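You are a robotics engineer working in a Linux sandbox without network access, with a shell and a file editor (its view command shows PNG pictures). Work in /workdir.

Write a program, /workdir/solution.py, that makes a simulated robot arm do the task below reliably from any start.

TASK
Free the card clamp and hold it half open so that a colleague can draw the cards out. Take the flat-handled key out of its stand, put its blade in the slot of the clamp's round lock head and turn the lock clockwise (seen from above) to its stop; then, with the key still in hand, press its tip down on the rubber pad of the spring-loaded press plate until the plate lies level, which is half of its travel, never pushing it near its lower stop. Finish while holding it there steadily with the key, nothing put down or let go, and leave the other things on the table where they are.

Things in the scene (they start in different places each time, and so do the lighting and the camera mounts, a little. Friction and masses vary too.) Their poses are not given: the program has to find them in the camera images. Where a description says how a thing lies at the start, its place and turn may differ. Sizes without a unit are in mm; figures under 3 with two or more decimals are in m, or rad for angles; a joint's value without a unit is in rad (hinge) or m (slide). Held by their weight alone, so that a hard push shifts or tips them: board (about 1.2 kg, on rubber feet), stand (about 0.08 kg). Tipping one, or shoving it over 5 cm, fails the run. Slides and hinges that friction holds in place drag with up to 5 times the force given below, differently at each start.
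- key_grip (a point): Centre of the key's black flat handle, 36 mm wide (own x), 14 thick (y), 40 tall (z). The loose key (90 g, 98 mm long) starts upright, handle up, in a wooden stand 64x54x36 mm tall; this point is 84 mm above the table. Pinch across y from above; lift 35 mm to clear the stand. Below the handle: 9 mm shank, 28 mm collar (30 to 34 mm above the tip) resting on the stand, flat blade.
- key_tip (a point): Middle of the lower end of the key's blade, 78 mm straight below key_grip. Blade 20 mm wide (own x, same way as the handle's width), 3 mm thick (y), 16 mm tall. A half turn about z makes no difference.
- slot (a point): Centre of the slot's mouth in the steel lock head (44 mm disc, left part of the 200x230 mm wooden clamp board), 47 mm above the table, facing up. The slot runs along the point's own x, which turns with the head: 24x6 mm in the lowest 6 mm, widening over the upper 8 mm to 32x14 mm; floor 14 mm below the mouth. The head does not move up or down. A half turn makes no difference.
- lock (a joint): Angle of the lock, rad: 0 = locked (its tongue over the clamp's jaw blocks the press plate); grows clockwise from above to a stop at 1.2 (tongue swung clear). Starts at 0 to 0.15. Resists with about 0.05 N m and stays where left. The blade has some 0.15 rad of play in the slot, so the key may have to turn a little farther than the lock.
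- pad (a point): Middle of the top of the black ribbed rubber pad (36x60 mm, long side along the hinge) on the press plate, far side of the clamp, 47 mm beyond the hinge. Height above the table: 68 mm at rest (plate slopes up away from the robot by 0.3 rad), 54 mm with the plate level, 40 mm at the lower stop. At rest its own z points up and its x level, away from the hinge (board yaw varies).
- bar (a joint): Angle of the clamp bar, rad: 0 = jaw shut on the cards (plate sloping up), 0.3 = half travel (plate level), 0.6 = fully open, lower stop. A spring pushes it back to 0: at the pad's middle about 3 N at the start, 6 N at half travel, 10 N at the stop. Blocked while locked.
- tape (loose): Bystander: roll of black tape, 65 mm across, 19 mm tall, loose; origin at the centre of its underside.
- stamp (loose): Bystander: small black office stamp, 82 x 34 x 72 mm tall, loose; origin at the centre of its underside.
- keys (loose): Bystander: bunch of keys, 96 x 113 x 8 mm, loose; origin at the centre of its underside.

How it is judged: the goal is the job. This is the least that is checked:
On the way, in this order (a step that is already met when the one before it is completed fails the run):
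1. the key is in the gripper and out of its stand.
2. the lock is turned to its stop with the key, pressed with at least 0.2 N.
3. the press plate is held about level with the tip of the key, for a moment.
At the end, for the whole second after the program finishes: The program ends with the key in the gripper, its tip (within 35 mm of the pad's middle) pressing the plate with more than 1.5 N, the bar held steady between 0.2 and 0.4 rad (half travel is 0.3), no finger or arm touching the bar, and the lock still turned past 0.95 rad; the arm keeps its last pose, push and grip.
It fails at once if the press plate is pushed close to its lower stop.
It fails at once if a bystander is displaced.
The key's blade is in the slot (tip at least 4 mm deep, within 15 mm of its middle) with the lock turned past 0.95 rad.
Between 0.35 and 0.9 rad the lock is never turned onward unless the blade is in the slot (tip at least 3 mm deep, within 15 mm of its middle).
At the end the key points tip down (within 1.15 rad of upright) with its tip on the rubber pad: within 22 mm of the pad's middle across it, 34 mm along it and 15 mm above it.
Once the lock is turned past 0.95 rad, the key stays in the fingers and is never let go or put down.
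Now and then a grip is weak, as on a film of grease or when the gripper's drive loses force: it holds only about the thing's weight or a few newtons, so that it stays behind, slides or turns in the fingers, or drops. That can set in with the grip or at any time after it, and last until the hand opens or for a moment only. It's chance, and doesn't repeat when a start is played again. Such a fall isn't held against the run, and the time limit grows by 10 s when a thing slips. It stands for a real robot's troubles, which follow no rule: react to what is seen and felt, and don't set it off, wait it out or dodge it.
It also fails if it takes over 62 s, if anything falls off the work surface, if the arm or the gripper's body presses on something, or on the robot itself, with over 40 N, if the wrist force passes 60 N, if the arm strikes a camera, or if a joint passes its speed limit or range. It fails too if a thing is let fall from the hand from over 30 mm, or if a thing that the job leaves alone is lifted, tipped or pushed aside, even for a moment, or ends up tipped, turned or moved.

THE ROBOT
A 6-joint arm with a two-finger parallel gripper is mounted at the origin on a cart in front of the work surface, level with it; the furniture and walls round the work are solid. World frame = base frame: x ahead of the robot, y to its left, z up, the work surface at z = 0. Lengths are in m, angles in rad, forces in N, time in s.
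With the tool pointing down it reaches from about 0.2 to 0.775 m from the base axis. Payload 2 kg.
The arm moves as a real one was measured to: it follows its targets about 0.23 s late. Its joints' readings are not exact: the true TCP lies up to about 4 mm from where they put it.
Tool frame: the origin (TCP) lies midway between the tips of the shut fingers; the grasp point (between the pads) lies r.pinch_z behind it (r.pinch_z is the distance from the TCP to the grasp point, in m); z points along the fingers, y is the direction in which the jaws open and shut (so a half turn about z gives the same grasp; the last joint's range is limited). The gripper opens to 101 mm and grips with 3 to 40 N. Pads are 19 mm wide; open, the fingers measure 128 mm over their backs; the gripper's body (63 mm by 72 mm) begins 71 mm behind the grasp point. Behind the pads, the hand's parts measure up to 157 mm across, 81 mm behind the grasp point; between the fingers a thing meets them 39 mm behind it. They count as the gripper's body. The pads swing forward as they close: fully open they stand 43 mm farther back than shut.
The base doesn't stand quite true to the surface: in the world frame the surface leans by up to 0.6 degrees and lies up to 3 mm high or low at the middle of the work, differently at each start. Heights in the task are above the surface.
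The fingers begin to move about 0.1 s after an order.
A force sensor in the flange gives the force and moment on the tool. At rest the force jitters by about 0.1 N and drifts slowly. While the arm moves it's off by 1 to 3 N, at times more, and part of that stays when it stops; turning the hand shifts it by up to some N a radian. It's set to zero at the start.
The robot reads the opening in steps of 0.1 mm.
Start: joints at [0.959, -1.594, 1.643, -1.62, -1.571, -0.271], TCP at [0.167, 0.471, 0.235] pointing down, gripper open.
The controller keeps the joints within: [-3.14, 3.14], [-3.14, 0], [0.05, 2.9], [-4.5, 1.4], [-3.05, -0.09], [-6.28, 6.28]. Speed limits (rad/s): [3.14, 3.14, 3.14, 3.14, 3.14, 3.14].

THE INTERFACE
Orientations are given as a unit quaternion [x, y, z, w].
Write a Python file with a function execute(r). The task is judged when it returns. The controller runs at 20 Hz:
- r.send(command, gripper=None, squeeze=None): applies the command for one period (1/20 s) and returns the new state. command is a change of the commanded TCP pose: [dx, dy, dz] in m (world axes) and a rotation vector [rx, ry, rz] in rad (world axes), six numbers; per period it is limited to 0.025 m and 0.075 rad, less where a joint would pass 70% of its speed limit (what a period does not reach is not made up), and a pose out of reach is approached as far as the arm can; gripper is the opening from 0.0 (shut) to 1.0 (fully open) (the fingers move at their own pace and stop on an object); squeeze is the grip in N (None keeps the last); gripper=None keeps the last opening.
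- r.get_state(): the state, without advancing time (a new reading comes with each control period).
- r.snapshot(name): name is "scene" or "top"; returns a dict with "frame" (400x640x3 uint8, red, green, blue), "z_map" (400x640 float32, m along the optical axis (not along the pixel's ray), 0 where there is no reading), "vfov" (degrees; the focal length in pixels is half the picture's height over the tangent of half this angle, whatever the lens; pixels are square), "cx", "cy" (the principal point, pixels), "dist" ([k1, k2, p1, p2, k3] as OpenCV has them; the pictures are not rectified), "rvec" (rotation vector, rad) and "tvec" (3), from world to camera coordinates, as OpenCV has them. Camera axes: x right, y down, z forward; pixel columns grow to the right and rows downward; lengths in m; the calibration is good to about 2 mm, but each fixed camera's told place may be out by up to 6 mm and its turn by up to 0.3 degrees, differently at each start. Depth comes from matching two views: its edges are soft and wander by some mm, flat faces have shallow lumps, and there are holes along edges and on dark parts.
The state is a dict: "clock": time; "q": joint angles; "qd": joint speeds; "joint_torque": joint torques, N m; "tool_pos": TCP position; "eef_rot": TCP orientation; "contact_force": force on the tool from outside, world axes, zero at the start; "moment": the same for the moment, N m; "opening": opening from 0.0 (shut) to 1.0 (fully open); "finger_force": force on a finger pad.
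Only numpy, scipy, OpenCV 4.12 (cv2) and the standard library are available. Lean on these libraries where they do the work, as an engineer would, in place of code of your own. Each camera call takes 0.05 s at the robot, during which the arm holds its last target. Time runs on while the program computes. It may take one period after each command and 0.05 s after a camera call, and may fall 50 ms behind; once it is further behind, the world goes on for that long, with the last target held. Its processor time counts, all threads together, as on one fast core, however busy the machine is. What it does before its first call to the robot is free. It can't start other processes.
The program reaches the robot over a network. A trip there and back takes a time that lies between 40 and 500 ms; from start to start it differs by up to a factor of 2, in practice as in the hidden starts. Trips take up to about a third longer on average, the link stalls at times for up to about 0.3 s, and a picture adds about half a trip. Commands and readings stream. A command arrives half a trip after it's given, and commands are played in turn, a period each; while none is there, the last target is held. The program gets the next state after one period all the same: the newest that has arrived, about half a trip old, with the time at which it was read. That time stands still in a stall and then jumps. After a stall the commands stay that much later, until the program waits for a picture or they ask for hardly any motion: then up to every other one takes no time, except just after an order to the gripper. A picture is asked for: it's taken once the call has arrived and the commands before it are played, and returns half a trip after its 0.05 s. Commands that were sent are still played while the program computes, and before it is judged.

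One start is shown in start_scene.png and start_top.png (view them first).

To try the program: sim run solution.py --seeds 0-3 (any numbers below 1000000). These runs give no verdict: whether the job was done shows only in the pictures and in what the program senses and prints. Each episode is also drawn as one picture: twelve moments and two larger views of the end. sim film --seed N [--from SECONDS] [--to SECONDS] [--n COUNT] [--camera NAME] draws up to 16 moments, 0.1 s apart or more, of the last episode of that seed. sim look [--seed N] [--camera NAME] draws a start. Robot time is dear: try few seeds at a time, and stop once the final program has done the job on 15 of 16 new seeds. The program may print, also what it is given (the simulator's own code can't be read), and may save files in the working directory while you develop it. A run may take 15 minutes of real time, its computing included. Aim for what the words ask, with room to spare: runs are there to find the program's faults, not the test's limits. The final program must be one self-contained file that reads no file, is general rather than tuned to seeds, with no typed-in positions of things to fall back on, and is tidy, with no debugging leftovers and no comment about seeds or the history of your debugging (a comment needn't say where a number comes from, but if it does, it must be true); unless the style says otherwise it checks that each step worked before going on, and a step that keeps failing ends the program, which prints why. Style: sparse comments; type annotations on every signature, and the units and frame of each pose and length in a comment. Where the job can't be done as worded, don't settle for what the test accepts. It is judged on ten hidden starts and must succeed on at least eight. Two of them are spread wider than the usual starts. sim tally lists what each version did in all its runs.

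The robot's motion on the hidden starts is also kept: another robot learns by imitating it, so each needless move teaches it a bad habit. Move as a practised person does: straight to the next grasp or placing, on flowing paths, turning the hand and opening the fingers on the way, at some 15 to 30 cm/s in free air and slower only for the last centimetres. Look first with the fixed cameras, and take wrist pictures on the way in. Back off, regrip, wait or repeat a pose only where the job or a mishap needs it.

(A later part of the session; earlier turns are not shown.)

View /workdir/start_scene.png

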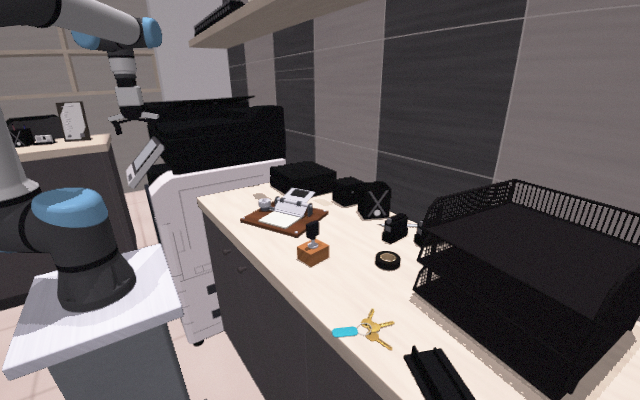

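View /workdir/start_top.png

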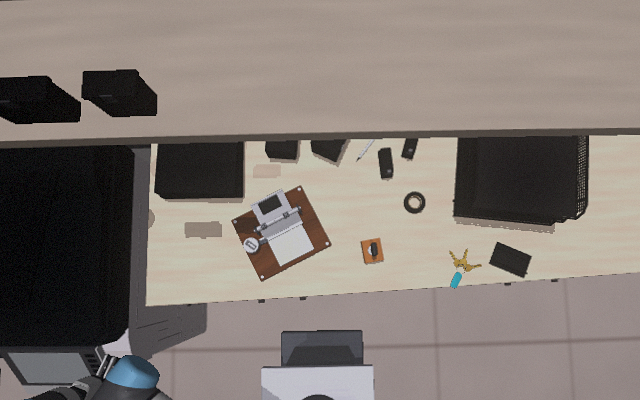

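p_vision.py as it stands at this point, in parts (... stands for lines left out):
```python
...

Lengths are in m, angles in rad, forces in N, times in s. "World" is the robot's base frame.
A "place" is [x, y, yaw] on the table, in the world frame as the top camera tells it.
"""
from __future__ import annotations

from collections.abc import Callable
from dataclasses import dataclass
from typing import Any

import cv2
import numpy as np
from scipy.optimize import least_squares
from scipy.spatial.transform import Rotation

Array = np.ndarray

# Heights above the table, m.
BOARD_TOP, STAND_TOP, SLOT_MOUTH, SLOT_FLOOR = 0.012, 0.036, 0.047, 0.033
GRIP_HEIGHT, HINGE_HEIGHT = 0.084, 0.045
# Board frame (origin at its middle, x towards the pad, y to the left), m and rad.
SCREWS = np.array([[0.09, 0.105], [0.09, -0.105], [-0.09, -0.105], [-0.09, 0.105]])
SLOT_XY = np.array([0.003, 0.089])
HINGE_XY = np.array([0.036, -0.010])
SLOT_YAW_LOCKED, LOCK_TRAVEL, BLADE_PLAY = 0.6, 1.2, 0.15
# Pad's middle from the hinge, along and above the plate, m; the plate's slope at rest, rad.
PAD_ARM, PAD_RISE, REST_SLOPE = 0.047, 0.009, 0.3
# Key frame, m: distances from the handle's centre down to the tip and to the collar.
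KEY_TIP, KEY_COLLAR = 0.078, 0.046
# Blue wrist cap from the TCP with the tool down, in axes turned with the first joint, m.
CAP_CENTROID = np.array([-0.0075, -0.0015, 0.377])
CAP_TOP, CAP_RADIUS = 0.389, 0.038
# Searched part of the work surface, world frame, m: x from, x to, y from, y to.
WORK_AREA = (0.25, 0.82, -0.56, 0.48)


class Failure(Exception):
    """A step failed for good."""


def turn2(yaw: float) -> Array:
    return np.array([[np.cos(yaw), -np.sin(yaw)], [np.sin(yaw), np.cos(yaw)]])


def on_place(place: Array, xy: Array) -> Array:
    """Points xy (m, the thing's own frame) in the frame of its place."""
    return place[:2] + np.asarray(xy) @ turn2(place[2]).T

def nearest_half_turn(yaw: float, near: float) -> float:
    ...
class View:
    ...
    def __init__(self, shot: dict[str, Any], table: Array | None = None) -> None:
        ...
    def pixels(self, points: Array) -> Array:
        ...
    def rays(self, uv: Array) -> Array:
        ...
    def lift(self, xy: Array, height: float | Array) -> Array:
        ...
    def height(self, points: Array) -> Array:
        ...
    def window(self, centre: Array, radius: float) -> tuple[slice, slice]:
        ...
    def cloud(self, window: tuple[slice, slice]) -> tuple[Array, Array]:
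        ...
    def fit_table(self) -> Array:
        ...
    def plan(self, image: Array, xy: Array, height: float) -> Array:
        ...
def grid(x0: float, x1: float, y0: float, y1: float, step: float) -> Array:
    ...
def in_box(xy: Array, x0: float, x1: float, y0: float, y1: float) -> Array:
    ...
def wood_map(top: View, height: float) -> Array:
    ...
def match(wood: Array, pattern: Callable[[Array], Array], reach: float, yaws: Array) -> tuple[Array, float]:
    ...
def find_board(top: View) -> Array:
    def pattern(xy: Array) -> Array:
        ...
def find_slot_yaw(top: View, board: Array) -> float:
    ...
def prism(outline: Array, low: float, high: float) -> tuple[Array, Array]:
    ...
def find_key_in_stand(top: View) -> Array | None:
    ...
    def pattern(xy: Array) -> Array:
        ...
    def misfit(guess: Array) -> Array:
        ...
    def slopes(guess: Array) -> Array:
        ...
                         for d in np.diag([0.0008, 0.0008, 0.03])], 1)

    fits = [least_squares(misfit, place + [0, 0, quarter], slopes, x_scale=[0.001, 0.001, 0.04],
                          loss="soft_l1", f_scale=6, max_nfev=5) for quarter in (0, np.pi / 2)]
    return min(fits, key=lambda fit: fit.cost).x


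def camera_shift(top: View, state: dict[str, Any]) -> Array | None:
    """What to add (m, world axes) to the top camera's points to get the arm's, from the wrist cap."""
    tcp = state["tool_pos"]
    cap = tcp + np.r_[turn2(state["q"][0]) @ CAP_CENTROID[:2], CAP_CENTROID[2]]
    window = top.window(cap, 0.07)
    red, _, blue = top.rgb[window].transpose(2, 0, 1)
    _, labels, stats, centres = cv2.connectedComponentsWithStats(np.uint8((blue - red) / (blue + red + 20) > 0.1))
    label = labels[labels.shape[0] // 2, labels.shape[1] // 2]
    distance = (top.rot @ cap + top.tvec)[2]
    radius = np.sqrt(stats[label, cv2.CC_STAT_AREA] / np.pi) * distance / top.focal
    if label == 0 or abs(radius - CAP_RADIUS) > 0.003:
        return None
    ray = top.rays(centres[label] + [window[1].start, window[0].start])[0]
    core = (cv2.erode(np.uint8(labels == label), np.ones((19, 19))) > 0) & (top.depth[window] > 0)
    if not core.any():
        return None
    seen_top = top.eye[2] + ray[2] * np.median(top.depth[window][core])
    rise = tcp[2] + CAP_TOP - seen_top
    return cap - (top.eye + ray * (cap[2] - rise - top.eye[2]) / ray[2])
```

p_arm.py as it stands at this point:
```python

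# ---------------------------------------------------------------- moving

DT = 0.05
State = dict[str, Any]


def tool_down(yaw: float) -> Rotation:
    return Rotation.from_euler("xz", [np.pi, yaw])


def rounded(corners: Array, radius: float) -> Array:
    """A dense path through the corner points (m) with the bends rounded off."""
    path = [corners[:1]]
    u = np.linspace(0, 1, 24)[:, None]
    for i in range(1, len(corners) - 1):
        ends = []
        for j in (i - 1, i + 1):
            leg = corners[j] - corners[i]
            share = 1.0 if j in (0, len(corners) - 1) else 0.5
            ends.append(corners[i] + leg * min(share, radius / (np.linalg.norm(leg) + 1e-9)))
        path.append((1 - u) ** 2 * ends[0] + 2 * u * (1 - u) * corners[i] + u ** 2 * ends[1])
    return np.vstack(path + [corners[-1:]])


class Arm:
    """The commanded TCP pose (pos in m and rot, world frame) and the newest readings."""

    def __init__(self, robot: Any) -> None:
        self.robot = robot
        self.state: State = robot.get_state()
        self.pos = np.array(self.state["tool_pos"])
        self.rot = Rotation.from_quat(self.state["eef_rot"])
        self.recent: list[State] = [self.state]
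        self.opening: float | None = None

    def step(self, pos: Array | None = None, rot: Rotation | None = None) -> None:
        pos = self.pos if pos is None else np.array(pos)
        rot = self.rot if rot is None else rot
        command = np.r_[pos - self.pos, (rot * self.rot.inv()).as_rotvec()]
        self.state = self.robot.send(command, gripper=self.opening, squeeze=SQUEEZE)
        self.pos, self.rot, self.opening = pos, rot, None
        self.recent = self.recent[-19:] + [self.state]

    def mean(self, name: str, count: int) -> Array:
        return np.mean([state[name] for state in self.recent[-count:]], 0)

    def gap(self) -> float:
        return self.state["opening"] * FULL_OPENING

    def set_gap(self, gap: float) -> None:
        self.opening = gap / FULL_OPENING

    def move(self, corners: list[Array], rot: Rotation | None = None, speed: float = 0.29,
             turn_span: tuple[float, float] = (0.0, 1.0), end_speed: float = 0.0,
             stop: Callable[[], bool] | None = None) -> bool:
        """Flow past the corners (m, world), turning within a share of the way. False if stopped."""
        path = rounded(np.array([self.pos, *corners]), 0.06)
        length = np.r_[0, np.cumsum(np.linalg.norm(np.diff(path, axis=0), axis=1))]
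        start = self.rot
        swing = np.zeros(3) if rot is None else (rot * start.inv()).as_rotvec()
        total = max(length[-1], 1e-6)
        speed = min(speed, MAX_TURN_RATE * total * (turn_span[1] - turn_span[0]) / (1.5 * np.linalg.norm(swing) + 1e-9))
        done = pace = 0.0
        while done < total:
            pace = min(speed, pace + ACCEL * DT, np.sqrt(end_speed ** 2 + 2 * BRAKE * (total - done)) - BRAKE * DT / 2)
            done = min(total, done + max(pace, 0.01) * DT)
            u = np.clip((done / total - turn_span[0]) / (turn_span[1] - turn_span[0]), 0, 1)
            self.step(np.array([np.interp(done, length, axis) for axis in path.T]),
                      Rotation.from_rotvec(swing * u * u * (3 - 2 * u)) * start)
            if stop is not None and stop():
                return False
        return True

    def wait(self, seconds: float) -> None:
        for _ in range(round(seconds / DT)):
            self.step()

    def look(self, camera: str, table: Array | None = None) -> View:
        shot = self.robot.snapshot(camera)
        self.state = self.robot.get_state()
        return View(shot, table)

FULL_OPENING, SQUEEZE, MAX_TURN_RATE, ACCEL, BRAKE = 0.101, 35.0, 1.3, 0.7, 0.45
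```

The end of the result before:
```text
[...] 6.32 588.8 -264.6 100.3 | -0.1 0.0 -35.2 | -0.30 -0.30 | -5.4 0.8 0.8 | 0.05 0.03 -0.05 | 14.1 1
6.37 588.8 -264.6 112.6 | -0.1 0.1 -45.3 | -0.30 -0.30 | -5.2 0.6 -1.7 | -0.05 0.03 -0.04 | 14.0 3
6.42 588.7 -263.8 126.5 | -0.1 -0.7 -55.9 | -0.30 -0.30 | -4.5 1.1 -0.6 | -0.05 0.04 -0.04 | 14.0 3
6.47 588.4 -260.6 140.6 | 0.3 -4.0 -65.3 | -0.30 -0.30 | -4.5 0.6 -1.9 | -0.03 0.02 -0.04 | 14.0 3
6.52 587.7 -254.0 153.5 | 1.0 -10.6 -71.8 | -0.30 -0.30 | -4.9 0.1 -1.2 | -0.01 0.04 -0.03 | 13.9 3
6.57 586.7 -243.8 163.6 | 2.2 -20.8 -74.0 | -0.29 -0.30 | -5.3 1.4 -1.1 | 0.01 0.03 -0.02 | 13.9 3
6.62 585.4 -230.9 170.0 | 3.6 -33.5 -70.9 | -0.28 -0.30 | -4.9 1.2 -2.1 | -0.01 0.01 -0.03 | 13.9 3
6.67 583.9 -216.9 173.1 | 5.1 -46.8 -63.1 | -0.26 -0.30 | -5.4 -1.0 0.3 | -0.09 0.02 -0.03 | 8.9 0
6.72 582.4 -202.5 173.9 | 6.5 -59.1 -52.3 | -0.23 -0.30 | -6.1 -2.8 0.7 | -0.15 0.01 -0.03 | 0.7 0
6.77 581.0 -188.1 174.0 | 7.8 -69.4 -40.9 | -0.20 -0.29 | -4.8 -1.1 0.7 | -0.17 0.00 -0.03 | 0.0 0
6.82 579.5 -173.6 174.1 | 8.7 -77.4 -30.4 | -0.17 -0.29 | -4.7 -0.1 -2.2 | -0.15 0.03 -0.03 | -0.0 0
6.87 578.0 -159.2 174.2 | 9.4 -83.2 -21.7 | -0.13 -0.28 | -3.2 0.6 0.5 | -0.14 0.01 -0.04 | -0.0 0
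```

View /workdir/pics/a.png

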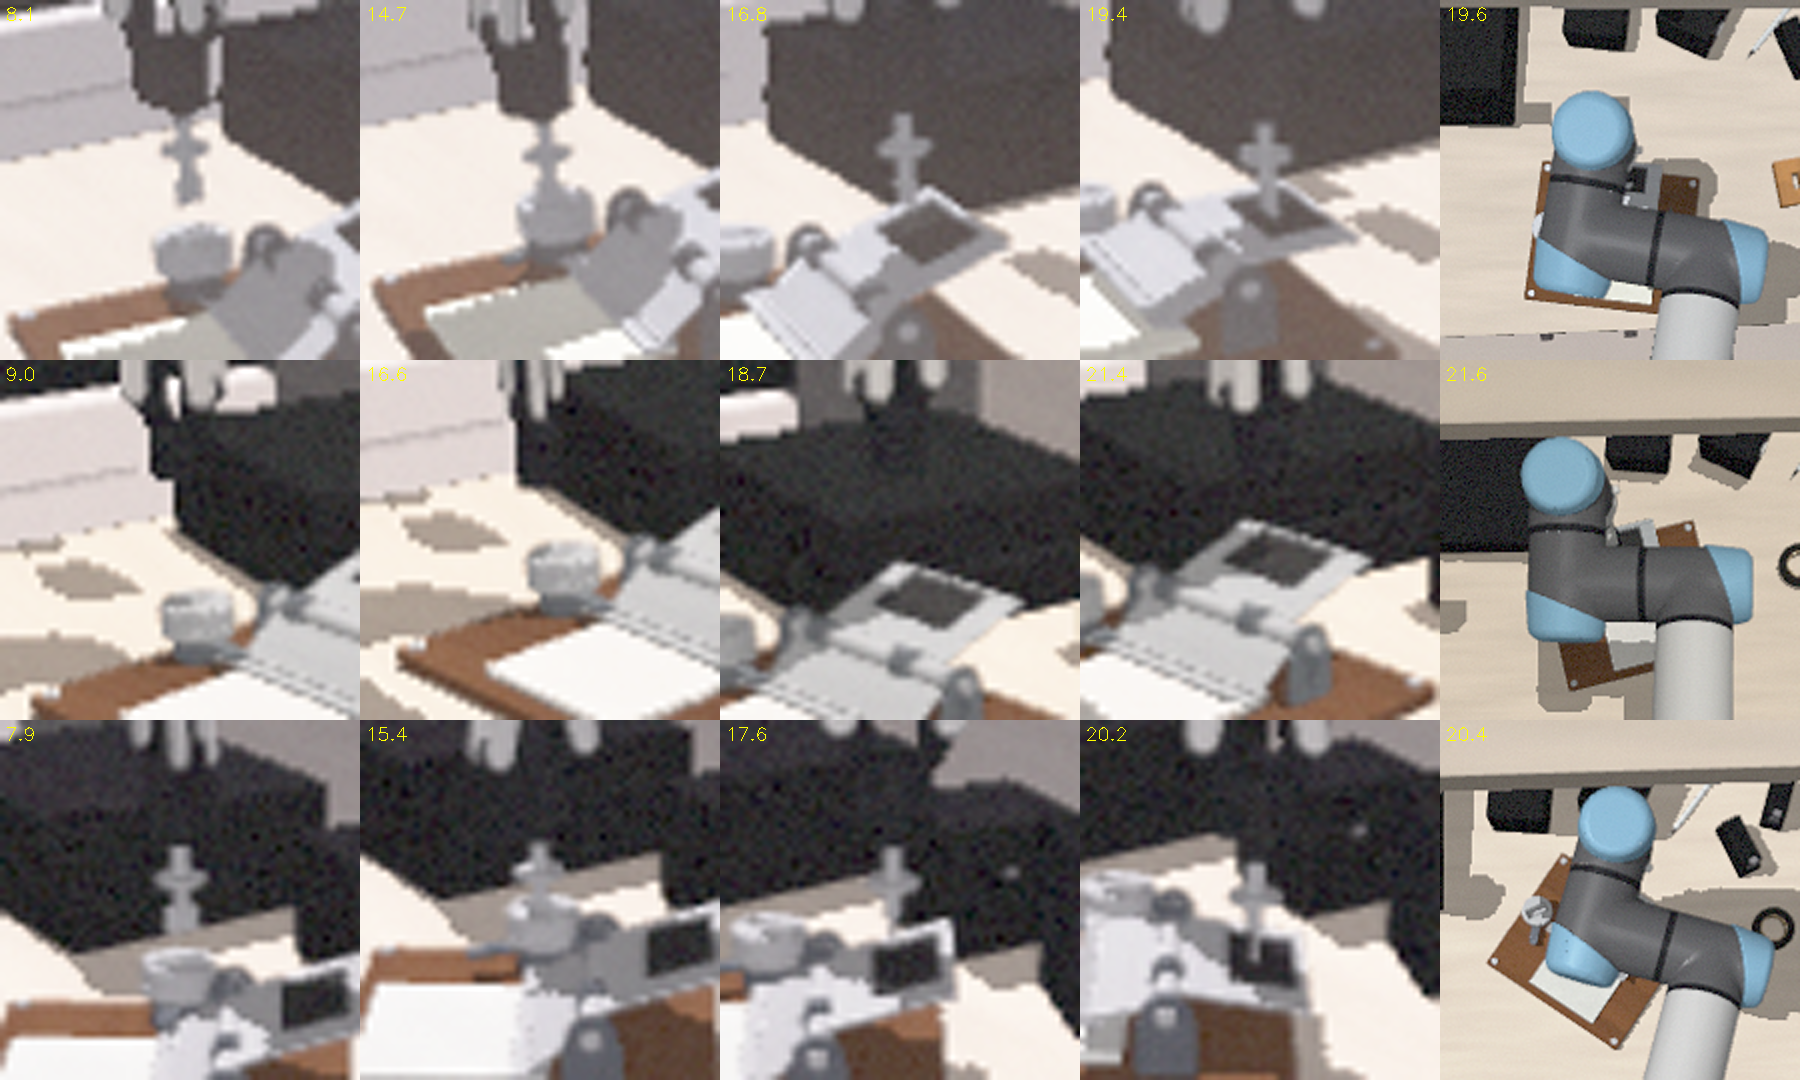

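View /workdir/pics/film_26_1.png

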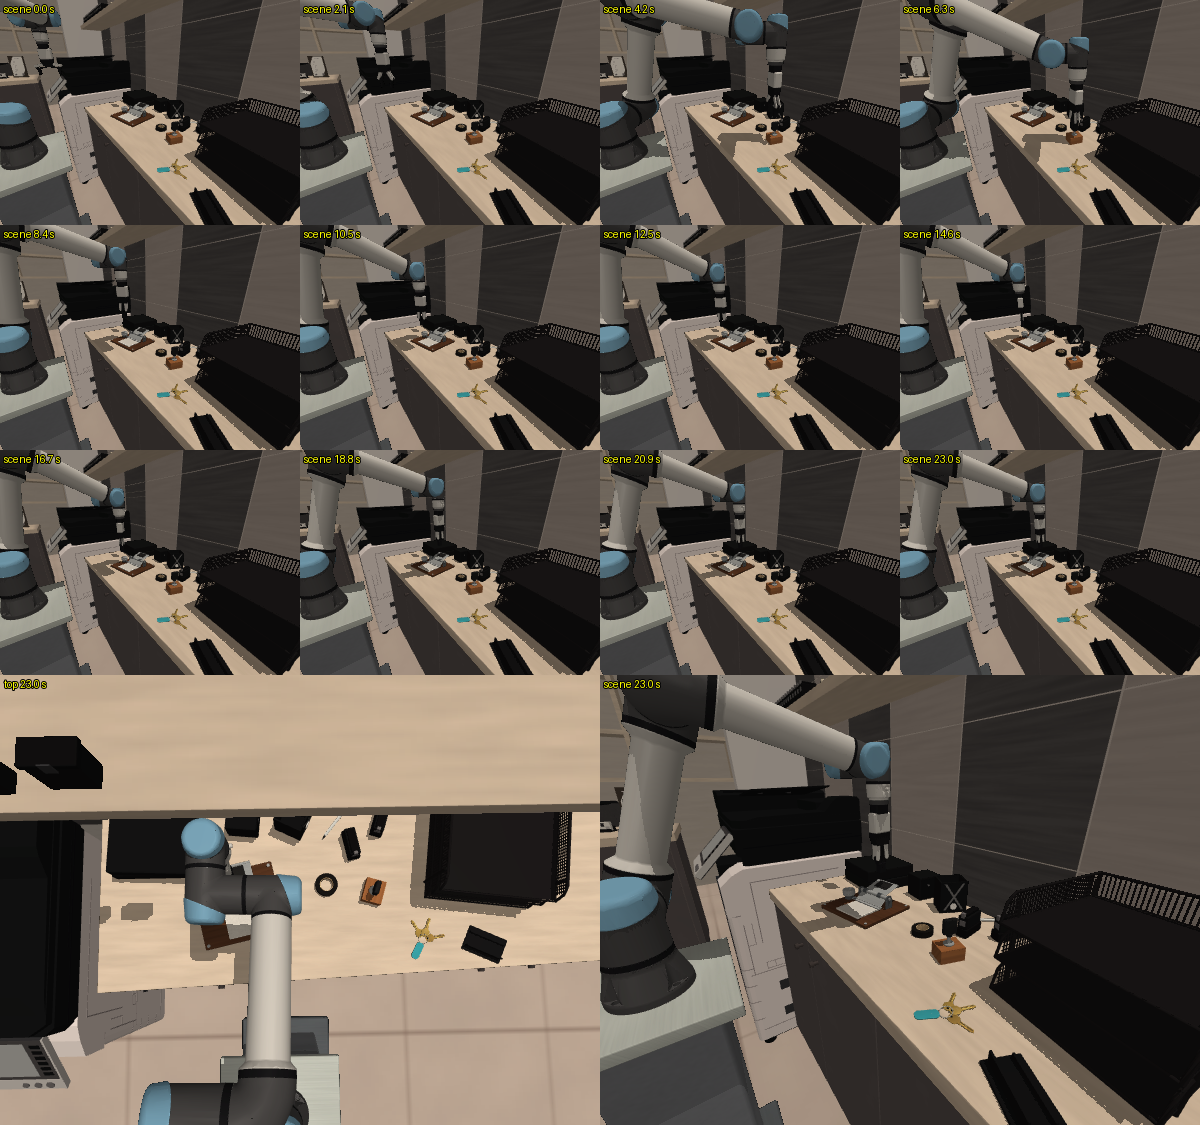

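```bash
cd /workdir; cat > t3.py <<'E'
from p_vision import *
import pickle,glob
rows=[]
for f in sorted(glob.glob('data/r*')):
  L=pickle.load(open(f,'rb'));top=View(L['shots'][0][1]);sc=View(L['shots'][1][1]);B=find_board(top);t=[]
  for n,sh,st,i in L['shots'][1:]:
    if n!='scene':continue
    v=View(sh,sc.table);P,C=v.cloud(v.window(v.lift(B[:2],.05),.2));q=(P[:,:2]-B[:2])@turn2(B[2]);h=v.height(P)
    im=np.zeros((360,360,3),'u1')+40
    near=np.hypot(*(P[:,:2]-st['tool_pos'][:2]).T)<.03
    for a,b,k,w in zip(q[:,0],h,near,abs(q[:,1]+.01)<.035):
      if k or w: cv2.circle(im,(int((a+.03)*2000),int(350-b*2000)),1,(0,255,255) if k else (255,255,255))
    for z in(.054,.068,.047): cv2.line(im,(0,int(350-z*2000)),(360,int(350-z*2000)),(0,0,255))
    m=in_box(q,.063,.097,-.045,.025)&(h>.025)&(h<.085);print(np.percentile(h[m],[25,50,75]).round(4),m.sum(),end=' ')
    t.append(im)
  print();rows.append(np.hstack(t))
cv2.imwrite('pics/a.png',np.vstack(rows))
E
python3 t3.py
```

View /workdir/pics/a.png

```text
[0.0648 0.0671 0.0696] 103 [0.0639 0.0669 0.0699] 109 [0.0648 0.0671 0.0698] 105 [0.0649 0.0678 0.0709] 105 [0.0526 0.0541 0.058 ] 97 
[0.0635 0.0663 0.0684] 92 [0.0642 0.0667 0.0694] 97 [0.0629 0.0663 0.0693] 102 [0.0647 0.0673 0.0689] 94 [0.0641 0.0666 0.0692] 104 
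[0.0682 0.0706 0.0723] 102 [0.0656 0.0684 0.0711] 104 [0.0654 0.068  0.0697] 90 [0.0662 0.069  0.07  ] 51 [0.0435 0.0458 0.0503] 119
```

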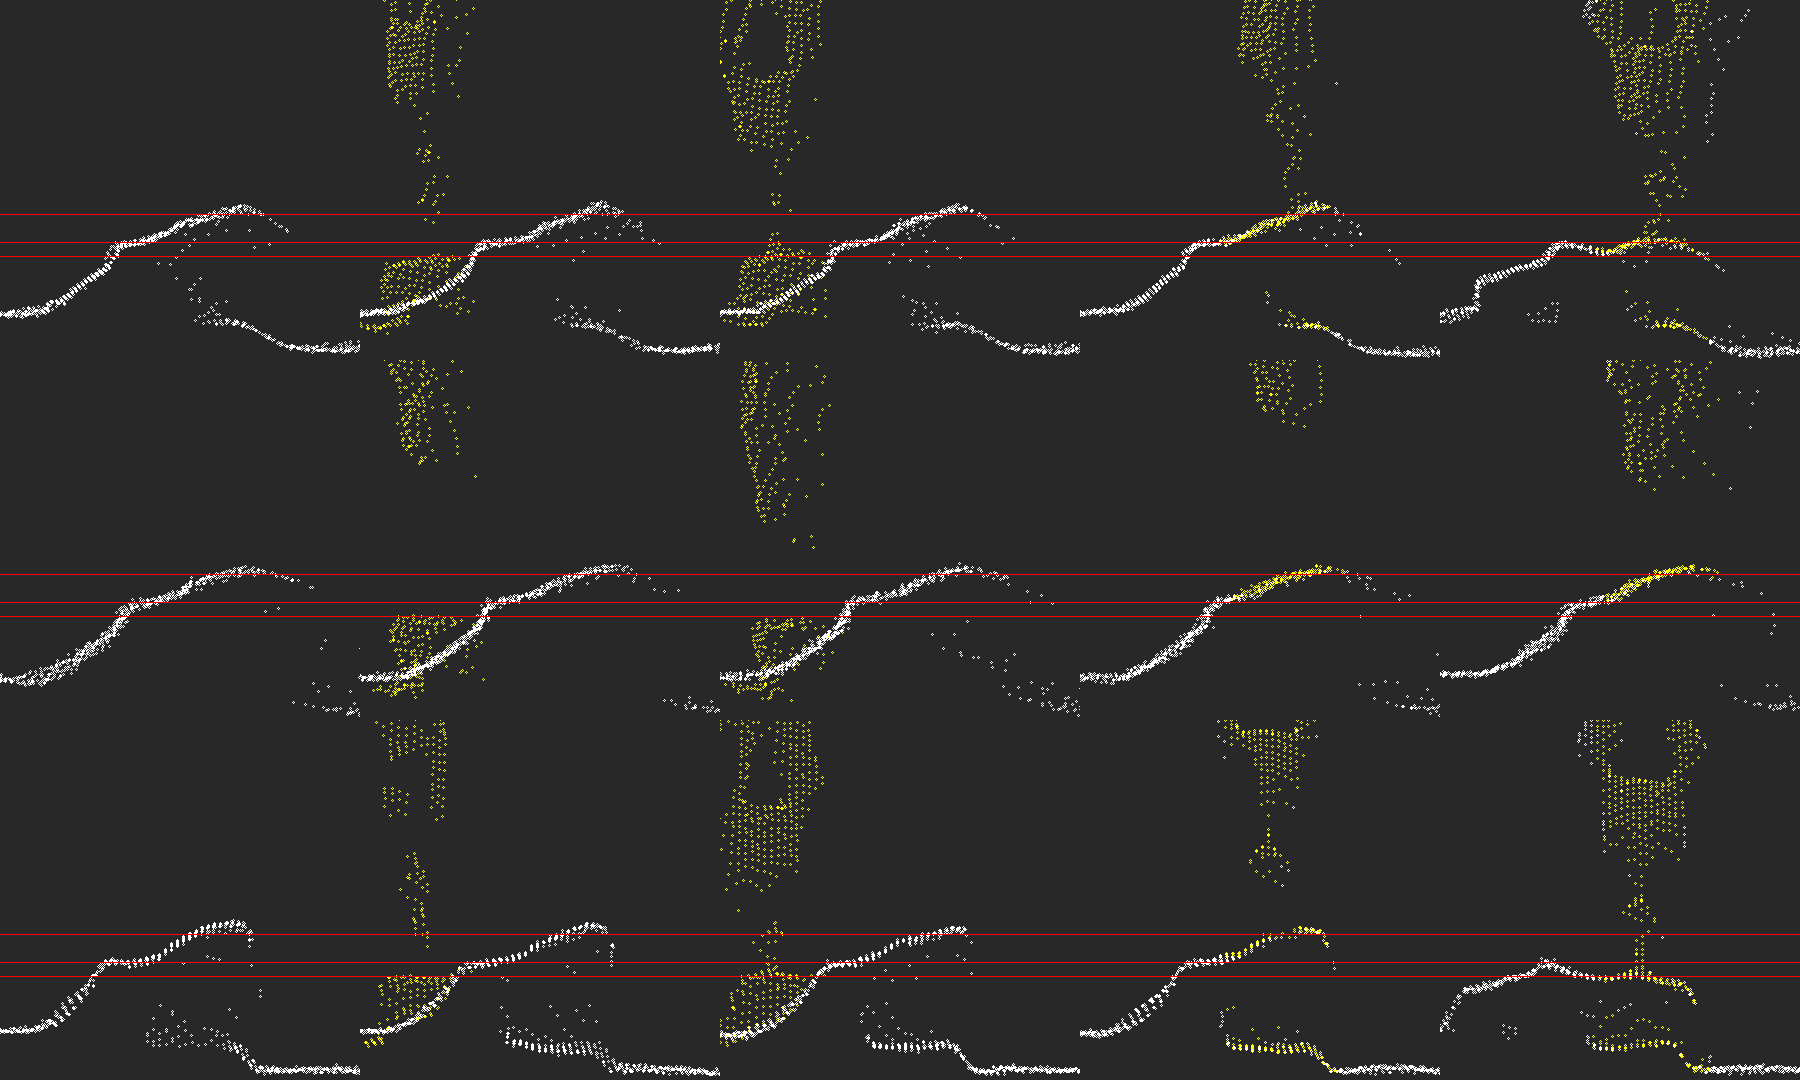

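```bash
cd /workdir; python3 - <<'E'
s=open('p_vision.py').read()
s=s.replace("CAP_TOP, CAP_RADIUS = 0.389, 0.038","CAP_TOP, CAP_RADIUS = 0.390, 0.038")
s=s.replace('''def camera_shift(top: View, state: dict[str, Any]) -> Array | None:''','''def camera_shift(top: View, tcp: Array, first_joint: float) -> Array | None:''').replace('''    tcp = state["tool_pos"]\n''','').replace('state["q"][0]','first_joint')
s=s.replace('''# Key frame, m: distances from the handle's centre down to the tip and to the collar.
KEY_TIP, KEY_COLLAR = 0.078, 0.046
''','''# Key frame, m: from the handle's centre down to the tip; the handle's thickness.
KEY_TIP, HANDLE_THICKNESS = 0.078, 0.014
''')
s=s.replace('''WORK_AREA = (0.25, 0.82, -0.56, 0.48)
''','''WORK_AREA = (0.25, 0.82, -0.56, 0.48)

DT, PICTURE_AGE = 0.05, 0.085  # s: control period; age of a picture on the state that follows it
FULL_OPENING, SQUEEZE, WEAK_GRIP = 0.101, 40.0, 24.0  # m, N, N
ACCEL, BRAKE, MAX_TURN_RATE = 0.7, 0.45, 1.4  # m/s2, m/s2, rad/s
TIP_LEVER = 0.34  # m, from the force sensor down to the key's tip
CARRY_HEIGHT = 0.115  # m, of the key's tip above the table
UP = np.array([0.0, 0.0, 1.0])
''').replace("Array = np.ndarray\n","Array = np.ndarray\nState = dict[str, Any]\n").replace("from dataclasses import dataclass\n","")
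s+='''
def pad_height(scene: View, board: Array) -> float:
    """Height of the pad above the table, m."""
    points, _ = scene.cloud(scene.window(scene.lift(on_place(board, HINGE_XY + [PAD_ARM, 0]), 0.055), 0.07))
    xy = (points[:, :2] - board[:2]) @ turn2(board[2]) - HINGE_XY
    heights = scene.height(points)
    on_pad = in_box(xy, 0.027, 0.061, -0.035, 0.035) & (heights > 0.03) & (heights < 0.082)
    return float(np.median(heights[on_pad])) if on_pad.sum() >= 15 else np.nan

'''
open('p_vision.py','w').write(s)
s=open('p_arm.py').read()
s=s.replace("DT = 0.05\nState = dict[str, Any]\n\n\n","").replace("\nFULL_OPENING, SQUEEZE, MAX_TURN_RATE, ACCEL, BRAKE = 0.101, 35.0, 1.3, 0.7, 0.45\n","")
s=s.replace('''def rounded(''','''def yaw_of(rot: Rotation) -> float:
    x, y, _ = rot.apply([1.0, 0.0, 0.0])
    return float(np.arctan2(y, x))


def rounded(''')
s=s.replace('''        self.opening: float | None = None
''','''        self.opening: float | None = None
        self.zero = np.zeros(4)
''')
s=s.replace('''    def mean(self, name: str, count: int) -> Array:
        return np.mean([state[name] for state in self.recent[-count:]], 0)
''','''    def stalled(self) -> bool:
        return self.recent[-1]["clock"] == self.recent[-2]["clock"]

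    def tare(self) -> None:
        moment = np.median([state["moment"] for state in self.recent[-3:]], 0)
        self.zero = np.r_[moment, np.median([state["contact_force"][2] for state in self.recent])]

    def load(self, count: int = 1) -> Array:
        """Force on the key's tip (N, world axes; sideways from the quieter moment) and twist about z (N m)."""
        readings = [np.r_[state["moment"], state["contact_force"][2]] for state in self.recent[-count:]]
        mx, my, mz, fz = np.mean(readings, 0) - self.zero
        return np.array([-my / TIP_LEVER, mx / TIP_LEVER, fz, mz])

    def yielded(self) -> Array:
        """The commanded position (m, world), moved sideways to relieve the key's tip."""
        side = self.load()[:2]
        if np.linalg.norm(side) < 0.7:
            return self.pos.copy()
        return self.pos + np.r_[0.4 * (self.state["tool_pos"][:2] + 0.0002 * side - self.pos[:2]), 0]

    def weak(self) -> bool:
        return all(state["finger_force"] < WEAK_GRIP for state in self.recent[-2:])

    def empty(self) -> bool:
        return self.gap() < 0.6 * HANDLE_THICKNESS
''')
s=s.replace('''        self.state = self.robot.get_state()
        return View(shot, table)
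''','''        self.state = self.robot.get_state()
        self.recent = self.recent[-19:] + [self.state]
        return View(shot, table)

    def pictured_tcp(self) -> Array:
        """Where the TCP was (m, world) in the picture just taken."""
        clocks = [state["clock"] for state in self.recent]
        track = np.array([state["tool_pos"] for state in self.recent])
        return np.array([np.interp(clocks[-1] - PICTURE_AGE, clocks, axis) for axis in track.T])

    def pinch(self) -> bool:
        """Close the fingers; True if they stop on something."""
        self.set_gap(0.0)
        for _ in range(30):
            self.step()
            if self.empty():
                return False
            if all(state["finger_force"] > WEAK_GRIP for state in self.recent[-2:]):
                break
        return True

    def release(self, gap: float) -> None:
        self.set_gap(gap)
        for _ in range(20):
            self.step()
            if self.gap() > gap - 0.002:
                break
''')
open('p_arm.py','w').write(s)
E
cat > p_job.py <<'E'


# ---------------------------------------------------------------- the job

class KeyLost(Exception):
    """The key is not in the fingers."""


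class Job:
    def __init__(self, robot: Any) -> None:
        self.arm = Arm(robot)
        self.pinch_z: float = robot.pinch_z
        self.top = self.arm.look("top")
        self.scene = self.arm.look("scene")
        self.board = find_board(self.top)
        self.slot = on_place(self.board, SLOT_XY)
        self.slot_yaw = find_slot_yaw(self.top, self.board)
        # Part of the slope each camera sees is its own error.
        self.slope = 0.4 * (self.top.table[:2] + self.scene.table[:2])
        self.shift = np.zeros(3)  # m, from the top camera's world to the arm's
        self.datum = 0.0  # m, world z of the TCP that puts the key's tip on the table below the slot
        self.unlocked = False

    def over(self, xy: Array, tip_height: float) -> Array:
        """TCP position (m, world) that puts the key's tip over a table position, at a height above it."""
        return np.r_[xy + self.shift[:2], self.datum + self.slope @ (xy - self.slot) + tip_height]

    def set_datum(self, xy: Array, tip_height: float, tcp_z: float) -> None:
        self.datum += tcp_z - self.over(xy, tip_height)[2]

    def lock_angle(self) -> float:
        return SLOT_YAW_LOCKED + self.board[2] - nearest_half_turn(self.slot_yaw, self.board[2])

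    def check_held(self) -> None:
        if self.arm.empty():
            raise KeyLost

    def calibrate(self) -> bool:
        top = self.arm.look("top", self.top.table)
        shift = camera_shift(top, self.arm.pictured_tcp(), self.arm.state["q"][0])
        if shift is None or np.linalg.norm(shift) > 0.03:
            return False
        self.shift = shift
        print("shift",shift.round(4)) #DEV
        return True

    def take_key(self, key: Array) -> None:
        arm = self.arm
        here = yaw_of(arm.rot)
        yaw = nearest_half_turn(key[2], (here + 2 * nearest_half_turn(self.slot_yaw, here)) / 3)
        grip = self.top.lift(key[:2], GRIP_HEIGHT - self.pinch_z)
        hover = grip + 0.06 * UP
        hover[0] = min(hover[0], 0.615)  # farther out the shelf hides the wrist from the top camera
        arm.set_gap(0.042)
        arm.move([hover + 0.045 * UP, hover], tool_down(yaw), turn_span=(0, 0.9))
        if not self.calibrate():
            arm.move([hover - [0.04, 0, 0]])
            arm.wait(0.3)
            if not self.calibrate():
                raise Failure("the wrist was not seen from above")
        grip += self.shift
        self.set_datum(key[:2], GRIP_HEIGHT - KEY_TIP, grip[2])
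        mark("down") #DEV
        for _ in range(4):
            arm.move([np.r_[grip[:2], max(arm.pos[2] - 0.02, grip[2] + 0.04)], grip], speed=0.15)
            if not arm.pinch():
                raise KeyLost
            mark("lift") #DEV
            if self.leave_stand(grip):
                return
            arm.release(0.03)
        raise Failure("the grip on the key stays weak")

    def go_to_slot(self, stop: Callable[[], bool]) -> bool:
        arm = self.arm
        high = self.over(self.slot, CARRY_HEIGHT)
        yaw = nearest_half_turn(self.slot_yaw, yaw_of(arm.rot))
        return arm.move([np.r_[arm.pos[:2], high[2]], high, self.over(self.slot, SLOT_MOUTH + 0.014)],
                        tool_down(yaw), turn_span=(0.2, 0.85), stop=stop)

    def leave_stand(self, grip: Array) -> bool:
        """Carry the key to the slot. False if the grip failed at the stand and the hand is back there."""
        arm = self.arm
        rot = arm.rot

        def at_stand() -> bool:
            offset = arm.state["tool_pos"] - grip
            return bool(np.linalg.norm(offset[:2]) < 0.004 and offset[2] < 0.025)

        if self.go_to_slot(lambda: arm.empty() or (arm.weak() and at_stand())):
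            return True
        self.check_held()
        print("weak grip at the stand: gripping again")
        arm.step(np.r_[grip[:2], min(arm.pos[2], arm.state["tool_pos"][2] + 0.005)], rot)
        arm.move([grip], speed=0.04)
        arm.wait(0.2)
        return False

    def lower_into_slot(self, lowest: float) -> bool:
        """Go down, giving way sideways, until the tip bears on something. False if it never does."""
        arm = self.arm
        floor = self.over(self.slot, SLOT_FLOOR)[2]
        for _ in range(120):
            self.check_held()
            load = arm.load()
            side = np.linalg.norm(load[:2])
            if load[2] > 3.5 + 1.2 * side and arm.load(2)[2] > 2.5 or load[2] > 14:
                arm.step(np.r_[arm.pos[:2], arm.state["tool_pos"][2] - 0.0002])
                return True
            if arm.state["tool_pos"][2] < lowest:
                return False
            speed = np.clip(3 * (arm.pos[2] - floor), 0.008, 0.028) * np.clip(1.2 - side / 5, 0, 1)
            arm.step(arm.yielded() - UP * (0 if arm.stalled() else speed * DT))
        return False

    def walled_in(self) -> bool:
        """Feel across the blade for the slot's wall."""
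        arm = self.arm
        start = arm.pos.copy()
        arm.move([start + 0.001 * UP + 0.006 * arm.rot.apply([0, 1, 0])], speed=0.012,
                 stop=lambda: np.linalg.norm(arm.load()[:2]) > 3.5)
        felt = np.linalg.norm(arm.load()[:2]) > 3.5
        arm.move([start], speed=0.03)
        return bool(felt)

    def regrip_in_slot(self) -> None:
        """Open a little, so that the key still stands between the pads, and pinch it afresh."""
        arm = self.arm
        print("the key slips: gripping it again in the slot")
        arm.release(0.024)
        arm.move([np.r_[arm.pos[:2], self.over(self.slot, SLOT_FLOOR)[2] + 0.0005]], speed=0.08)
        arm.wait(0.15)
        if not arm.pinch():
            raise KeyLost

    def seat_key(self) -> None:
        arm = self.arm
        self.calibrate()
        mark("insert") #DEV
        arm.move([self.over(self.slot, SLOT_MOUTH + 0.007)], speed=0.035, end_speed=0.028)
        arm.tare()
        floor = self.over(self.slot, SLOT_FLOOR)
        # m, tool frame: where to try next if the blade lands beside the slot.
        tries = [(0, 0.006), (0, -0.006), (0.008, 0), (-0.008, 0), (0, 0.011), (0, -0.011)]
        for _ in range(9):
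            bears = self.lower_into_slot(floor[2] - 0.006)
            high = arm.pos[2] - floor[2]
            print("seat",bears,((arm.pos-floor)*1e3).round(1),arm.rot.inv().apply((arm.pos-floor)*1e3).round(1),arm.load().round(1)) #DEV
            if bears and high > 0.005 and not self.walled_in():
                if not tries:
                    break
                aside = np.r_[(floor + arm.rot.apply([*tries.pop(0), 0]))[:2], arm.pos[2] + 0.004]
                arm.move([arm.pos + 0.005 * UP, aside], speed=0.05)
            elif not bears or high > 0.005 or arm.weak():
                self.regrip_in_slot()
            else:
                self.set_datum(self.slot, SLOT_FLOOR, arm.pos[2])
                return
        raise Failure("the blade would not seat in the slot")

    def turn_lock(self) -> None:
        arm = self.arm
        mark("turn") #DEV
        start = arm.rot
        needed = LOCK_TRAVEL + BLADE_PLAY - self.lock_angle()
        floor, firm_gap = arm.pos[2], arm.gap()
        turned = rate = farthest = 0.0
        drags, regrips = [0.05], 0
        for _ in range(240):
            self.check_held()
            load = arm.load(2)
            hand = -(Rotation.from_quat(arm.state["eef_rot"]) * start.inv()).as_rotvec()[2]
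            # A key that twists between the 19 mm pads pries them apart.
            key = hand - max(0.0, arm.gap() - firm_gap - 0.001) / 0.019
            farthest = max(farthest, key)
            self.unlocked = needed - farthest < LOCK_TRAVEL - 0.9
            if arm.weak() and needed - farthest > 0.5 and regrips < 2:
                regrips, turned, rate = regrips + 1, key, 0.0
                for _ in range(6):
                    arm.step(rot=Rotation.from_rotvec(-UP * max(turned, self.turn_from(start) - 0.07)) * start)
                self.regrip_in_slot()
                continue
            if 0.3 < key < needed - 0.2:
                drags.append(load[3])
            at_stop = key > needed - 0.12 and load[3] > np.median(drags) + 0.1
            if at_stop or key > needed + 0.25:
                print("turn",at_stop,round(key-needed,3),round(np.median(drags),2),load.round(2),hand-key,((arm.pos-self.over(self.slot,SLOT_FLOOR))*1e3).round(1)) #DEV
                self.unlocked = True
                self.slot_yaw = self.board[2] + SLOT_YAW_LOCKED - LOCK_TRAVEL
                # Ease back into the blade's play, so that it comes out freely.
                for _ in range(4):
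                    turned = max(turned - 0.07, key - 0.13)
                    arm.step(arm.yielded(), Rotation.from_rotvec(-UP * turned) * start)
                return
            rate = min(rate + 0.25, np.clip(4 * (needed + hand - key - turned), 0.3, 1.1))
            turned += 0 if arm.stalled() else rate * DT
            pos = arm.yielded()
            pos[2] = np.clip(pos[2] + 1e-5 * (load[2] - 2.5), floor - 0.001, floor + 0.0015)
            arm.step(pos, Rotation.from_rotvec(-UP * turned) * start)
        raise Failure("the lock would not turn to its stop")

    def turn_from(self, start: Rotation) -> float:
        """Commanded clockwise turn since an orientation, rad."""
        return float(-(self.arm.rot * start.inv()).as_rotvec()[2])

    def on_pad(self, bar: float) -> Array:
        """TCP position (m, world) with the key's tip on the pad's middle at a bar angle."""
        out, up = turn2(REST_SLOPE - bar) @ [PAD_ARM, PAD_RISE]
        return self.over(on_place(self.board, HINGE_XY + [out, 0]), HINGE_HEIGHT + up)

    def seen_bar(self) -> float:
        """The bar's angle as the scene camera sees it, rad."""
        for _ in range(3):
            height = pad_height(self.arm.look("scene", self.scene.table), self.board)
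            if np.isfinite(height):
                return REST_SLOPE + (HINGE_HEIGHT + PAD_RISE - height) / PAD_ARM
        raise Failure("the press plate is not in view")

    def press_plate(self) -> None:
        arm = self.arm
        mark("out") #DEV
        rest, level = self.on_pad(0), self.on_pad(REST_SLOPE)
        high = rest[2] + 0.04
        across = tool_down(nearest_half_turn(self.board[2] + np.pi / 2, yaw_of(arm.rot)))
        arm.move([np.r_[arm.pos[:2], high], np.r_[rest[:2], high], rest + 0.014 * UP], across,
                 speed=0.2, turn_span=(0.25, 0.9), end_speed=0.025, stop=arm.empty)
        arm.tare()
        mark("press") #DEV

        # The travel is counted from where the pad is felt, since the key may have slid in the fingers.
        slid, felt = 0.0, False
        while arm.pos[2] > level[2] + slid + 1e-5 and arm.load(2)[2] < 11:
            self.check_held()
            if not felt and min(arm.load()[2], 2 * arm.load(2)[2] - arm.load()[2]) > 2.2:
                felt = True
                slid = max(0.0, arm.recent[-2]["tool_pos"][2] - rest[2])
                print("felt",round((arm.recent[-2]["tool_pos"][2] - rest[2])*1e3,1)) #DEV
            left = arm.pos[2] - level[2] - slid
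            z = arm.pos[2] - min(left, 0 if arm.stalled() else np.clip(6 * left, 0.008, 0.025) * DT)
            bar = np.clip((rest[2] + slid - z) / PAD_ARM, 0, REST_SLOPE)
            arm.step(np.r_[self.on_pad(bar)[:2], z])

        for _ in range(10):
            arm.wait(0.5)
            self.check_held()
            bar, push = self.seen_bar(), arm.load(4)[2]
            print("bar",round(bar,3),arm.load(4).round(1),round((arm.pos[2]-level[2])*1e3,1),arm.gap(),arm.state["finger_force"]) #DEV
            if abs(bar - REST_SLOPE) < 0.045 and push > 2.5:
                return
            if push > 12 and bar < 0.15:
                arm.move([arm.pos + 0.02 * UP], speed=0.05)
                raise Failure("the press plate is still blocked")
            if arm.pos[2] < level[2] - 0.03:
                break
            arm.move([arm.pos - UP * np.clip((REST_SLOPE - bar) * PAD_ARM, -0.012, 0.012)], speed=0.025)
        raise Failure("the press plate would not stay level")

    def run(self) -> None:
        key = find_key_in_stand(self.top)
        if key is None:
            raise Failure("the key was not found in its stand")
        self.take_key(key)
        self.seat_key()
        self.turn_lock()
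        self.press_plate()


def execute(r: Any) -> None:
    try:
        Job(r).run()
        print("done: the plate is held level")
    except KeyLost:
        print("LOST",r.get_state()["clock"])
    except Failure as reason:
        print(f"stopped: {reason}")
E
cat > mk.sh <<'E'
cat p_vision.py p_arm.py p_job.py p_rec.py > dev.py
cat p_vision.py p_arm.py p_job.py | grep -v '#DEV' > solution.py
E
python3 - <<'E'
s=open('/workdir/p_rec.py').read()
s=s.replace("    finally:\n","""    finally:
        ff=[(round(s['clock'],1),round(s['finger_force'])) for _,s in _L['log']];print('ff',[b for a,b in zip(ff,ff[1:]) if abs(a[1]-b[1])>6],[(n,round(_L['log'][min(i,len(ff)-1)][1]['clock'],1)) for n,i in _L['marks']])
""")
open('/workdir/p_rec.py','w').write(s)
E
sh mk.sh; sim run dev.py --seeds 0-5 | grep -v drawn
```

```text
seed 0: ran (20.21 s, 0.14 s of it while the program computed)
  peaks (forces smoothed over 0.04 s; joint_speed as a share of its limit): {'wrist_N': 12.52, 'joint_speed': 0.35}
  printed:
    shift [-0.0061  0.0008 -0.0001]
    weak grip at the stand: gripping again
    shift [-0.0078  0.0007 -0.0003]
    seat True [ 0.5 -1.1 -4.3] [0.1 1.2 4.3] [-0.3  0.   8.  -0. ]
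    the key slips: gripping it again in the slot
    seat True [ 0.5 -1.1  0.2] [ 0.1  1.2 -0.2] [-1.2 -0.1  7.  -0. ]
    turn True 0.127 0.17 [1.22 1.01 3.16 0.32] 0.0 [ 2.8  4.2 -0. ]
    felt -1.3
    bar 0.294 [-0.8  0.7  7.2 -0. ] 0.0 0.013040823412698412 36.431599259376526
    done: the plate is held level
    ff [(5.0, 7), (5.0, 34), (5.2, 13), (5.9, 0), (6.9, 36), (8.6, 13), (11.9, 0), (12.6, 36)] [('down', 3.9), ('lift', 5.1), ('lift', 7.0), ('insert', 9.4), ('turn', 13.0), ('out', 15.4), ('press', 17.0)]
    /workdir/data/r15016940919.pkl
seed 1: ran (21.81 s, 0.15 s of it while the program computed)
  peaks (forces smoothed over 0.04 s; joint_speed as a share of its limit): {'wrist_N': 18.86, 'joint_speed': 0.35}
  printed:
    shift [ 0.0009 -0.0045  0.0016]
    shift [-0.0009 -0.0036  0.    ]
    seat True [ 0.  0. 11.] [ -0.   0. -11.] [-2.7 -0.2 19.1  0. ]
    the key slips: gripping it again in the slot
    seat False [ 1.8 -2.  -8.9] [0.2 2.7 8.9] [ 0.1 -0.2  1.3 -0. ]
    the key slips: gripping it again in the slot
    seat True [ 1.7 -2.  -0.1] [0.1 2.6 0.1] [-2.4 -0.3 11.   0. ]
    turn True 0.135 0.21 [0.83 1.87 2.55 0.36] 0.0 [2.7 2.8 0. ]
    felt -1.6
    bar 0.242 [-1.3  0.5  6.9  0. ] 0.0 0.013040823412698412 36.62536919116974
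    bar 0.312 [-0.3  0.8  7.8  0. ] -2.7 0.013040823412698412 36.79188251495361
    done: the plate is held level
    ff [(5.4, 26), (5.4, 35), (9.6, 0), (10.4, 17), (10.4, 35), (10.6, 11), (12.3, 0), (13.1, 36)] [('down', 4.3), ('lift', 5.5), ('insert', 8.2), ('turn', 13.6), ('out', 16.1), ('press', 17.6)]
    /workdir/data/r15024761656.pkl
seed 2: ran (18.01 s, 0.13 s of it while the program computed)
  peaks (forces smoothed over 0.04 s; joint_speed as a share of its limit): {'wrist_N': 13.06, 'joint_speed': 0.35}
  printed:
    shift [-0.0065 -0.0006 -0.0026]
    weak grip at the stand: gripping again
    shift [-0.007   0.0007 -0.0029]
    seat True [0.  0.  0.2] [ 0.   0.  -0.2] [-1.7  0.1  9.3 -0. ]
    turn True 0.13 0.23 [1.86 0.36 2.79 0.38] 0.0 [ 3.8  2.9 -0. ]
    felt -1.1
    bar 0.309 [-0.9  0.5  6.6  0. ] 0.0 0.013040823412698412 35.94676315784454
    done: the plate is held level
    ff [(5.0, 35), (5.2, 11), (5.9, 0), (6.9, 35)] [('down', 3.9), ('lift', 5.1), ('lift', 7.0), ('insert', 9.1), ('turn', 10.8), ('out', 13.2), ('press', 14.8)]
    /workdir/data/r15006182722.pkl
seed 3: ran (16.97 s, 0.13 s of it while the program computed)
  peaks (forces smoothed over 0.04 s; joint_speed as a share of its limit): {'wrist_N': 15.68, 'joint_speed': 0.36}
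  printed:
    shift [-0.0051  0.0052  0.0003]
    shift [-0.0034  0.0035  0.0018]
    seat True [ 0.4 -0.7  2.2] [-0.1  0.9 -2.2] [-2.1 -0.2 10.6 -0. ]
    turn True 0.116 0.16 [1.09 2.36 1.83 0.28] 0.0 [1.1 4.7 0.1]
    felt -1.6
    bar 0.301 [-0.6  0.8  6.7  0. ] 0.0 0.013040823412698412 35.79755902290344
    done: the plate is held level
    ff [(5.4, 35)] [('down', 4.3), ('lift', 5.5), ('insert', 8.1), ('turn', 9.7), ('out', 12.1), ('press', 13.7)]
    /workdir/data/r14996880354.pkl
seed 4: ran (15.82 s, 0.09 s of it while the program computed)
  peaks (forces smoothed over 0.04 s; joint_speed as a share of its limit): {'wrist_N': 14.59, 'joint_speed': 0.35}
  printed:
    shift [ 0.0011 -0.0014  0.0085]
    shift [-0.0019 -0.0012  0.0067]
    seat True [-0.1  0.   0.8] [-0.1 -0.  -0.8] [-2.1 -0.1 10.7  0. ]
    turn True 0.086 0.08 [3.37 2.08 1.67 0.19] 0.0 [ 3.1  5.5 -0.1]
    felt -2.2
    bar 0.278 [-0.9  0.3  7.3 -0. ] 0.0 0.013040823412698412 35.790231227874756
    done: the plate is held level
    ff [(4.6, 35)] [('down', 3.6), ('lift', 4.7), ('insert', 6.9), ('turn', 8.6), ('out', 10.9), ('press', 12.6)]
    /workdir/data/r15027472075.pkl
seed 5: ran (16.92 s, 0.12 s of it while the program computed)
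  peaks (forces smoothed over 0.04 s; joint_speed as a share of its limit): {'wrist_N': 10.95, 'joint_speed': 0.35}
  printed:
    shift [-0.0023  0.0003  0.0047]
    shift [-0.0041  0.0013  0.0044]
    seat True [ 0.6 -1.3  2.2] [-0.   1.4 -2.2] [-1.1 -0.7  7.6  0. ]
    turn True 0.131 0.13 [1.67 1.55 3.29 0.28] 0.0 [ 2.6  3.4 -0.1]
    felt -2.3
    bar 0.259 [-0.8  0.5  7.   0. ] 0.0 0.013040823412698412 36.02817893028259
    done: the plate is held level
    ff [(5.1, 36)] [('down', 4.1), ('lift', 5.2), ('insert', 8.1), ('turn', 9.7), ('out', 12.1), ('press', 13.7)]
    /workdir/data/r15037147020.pkl
6 run
```

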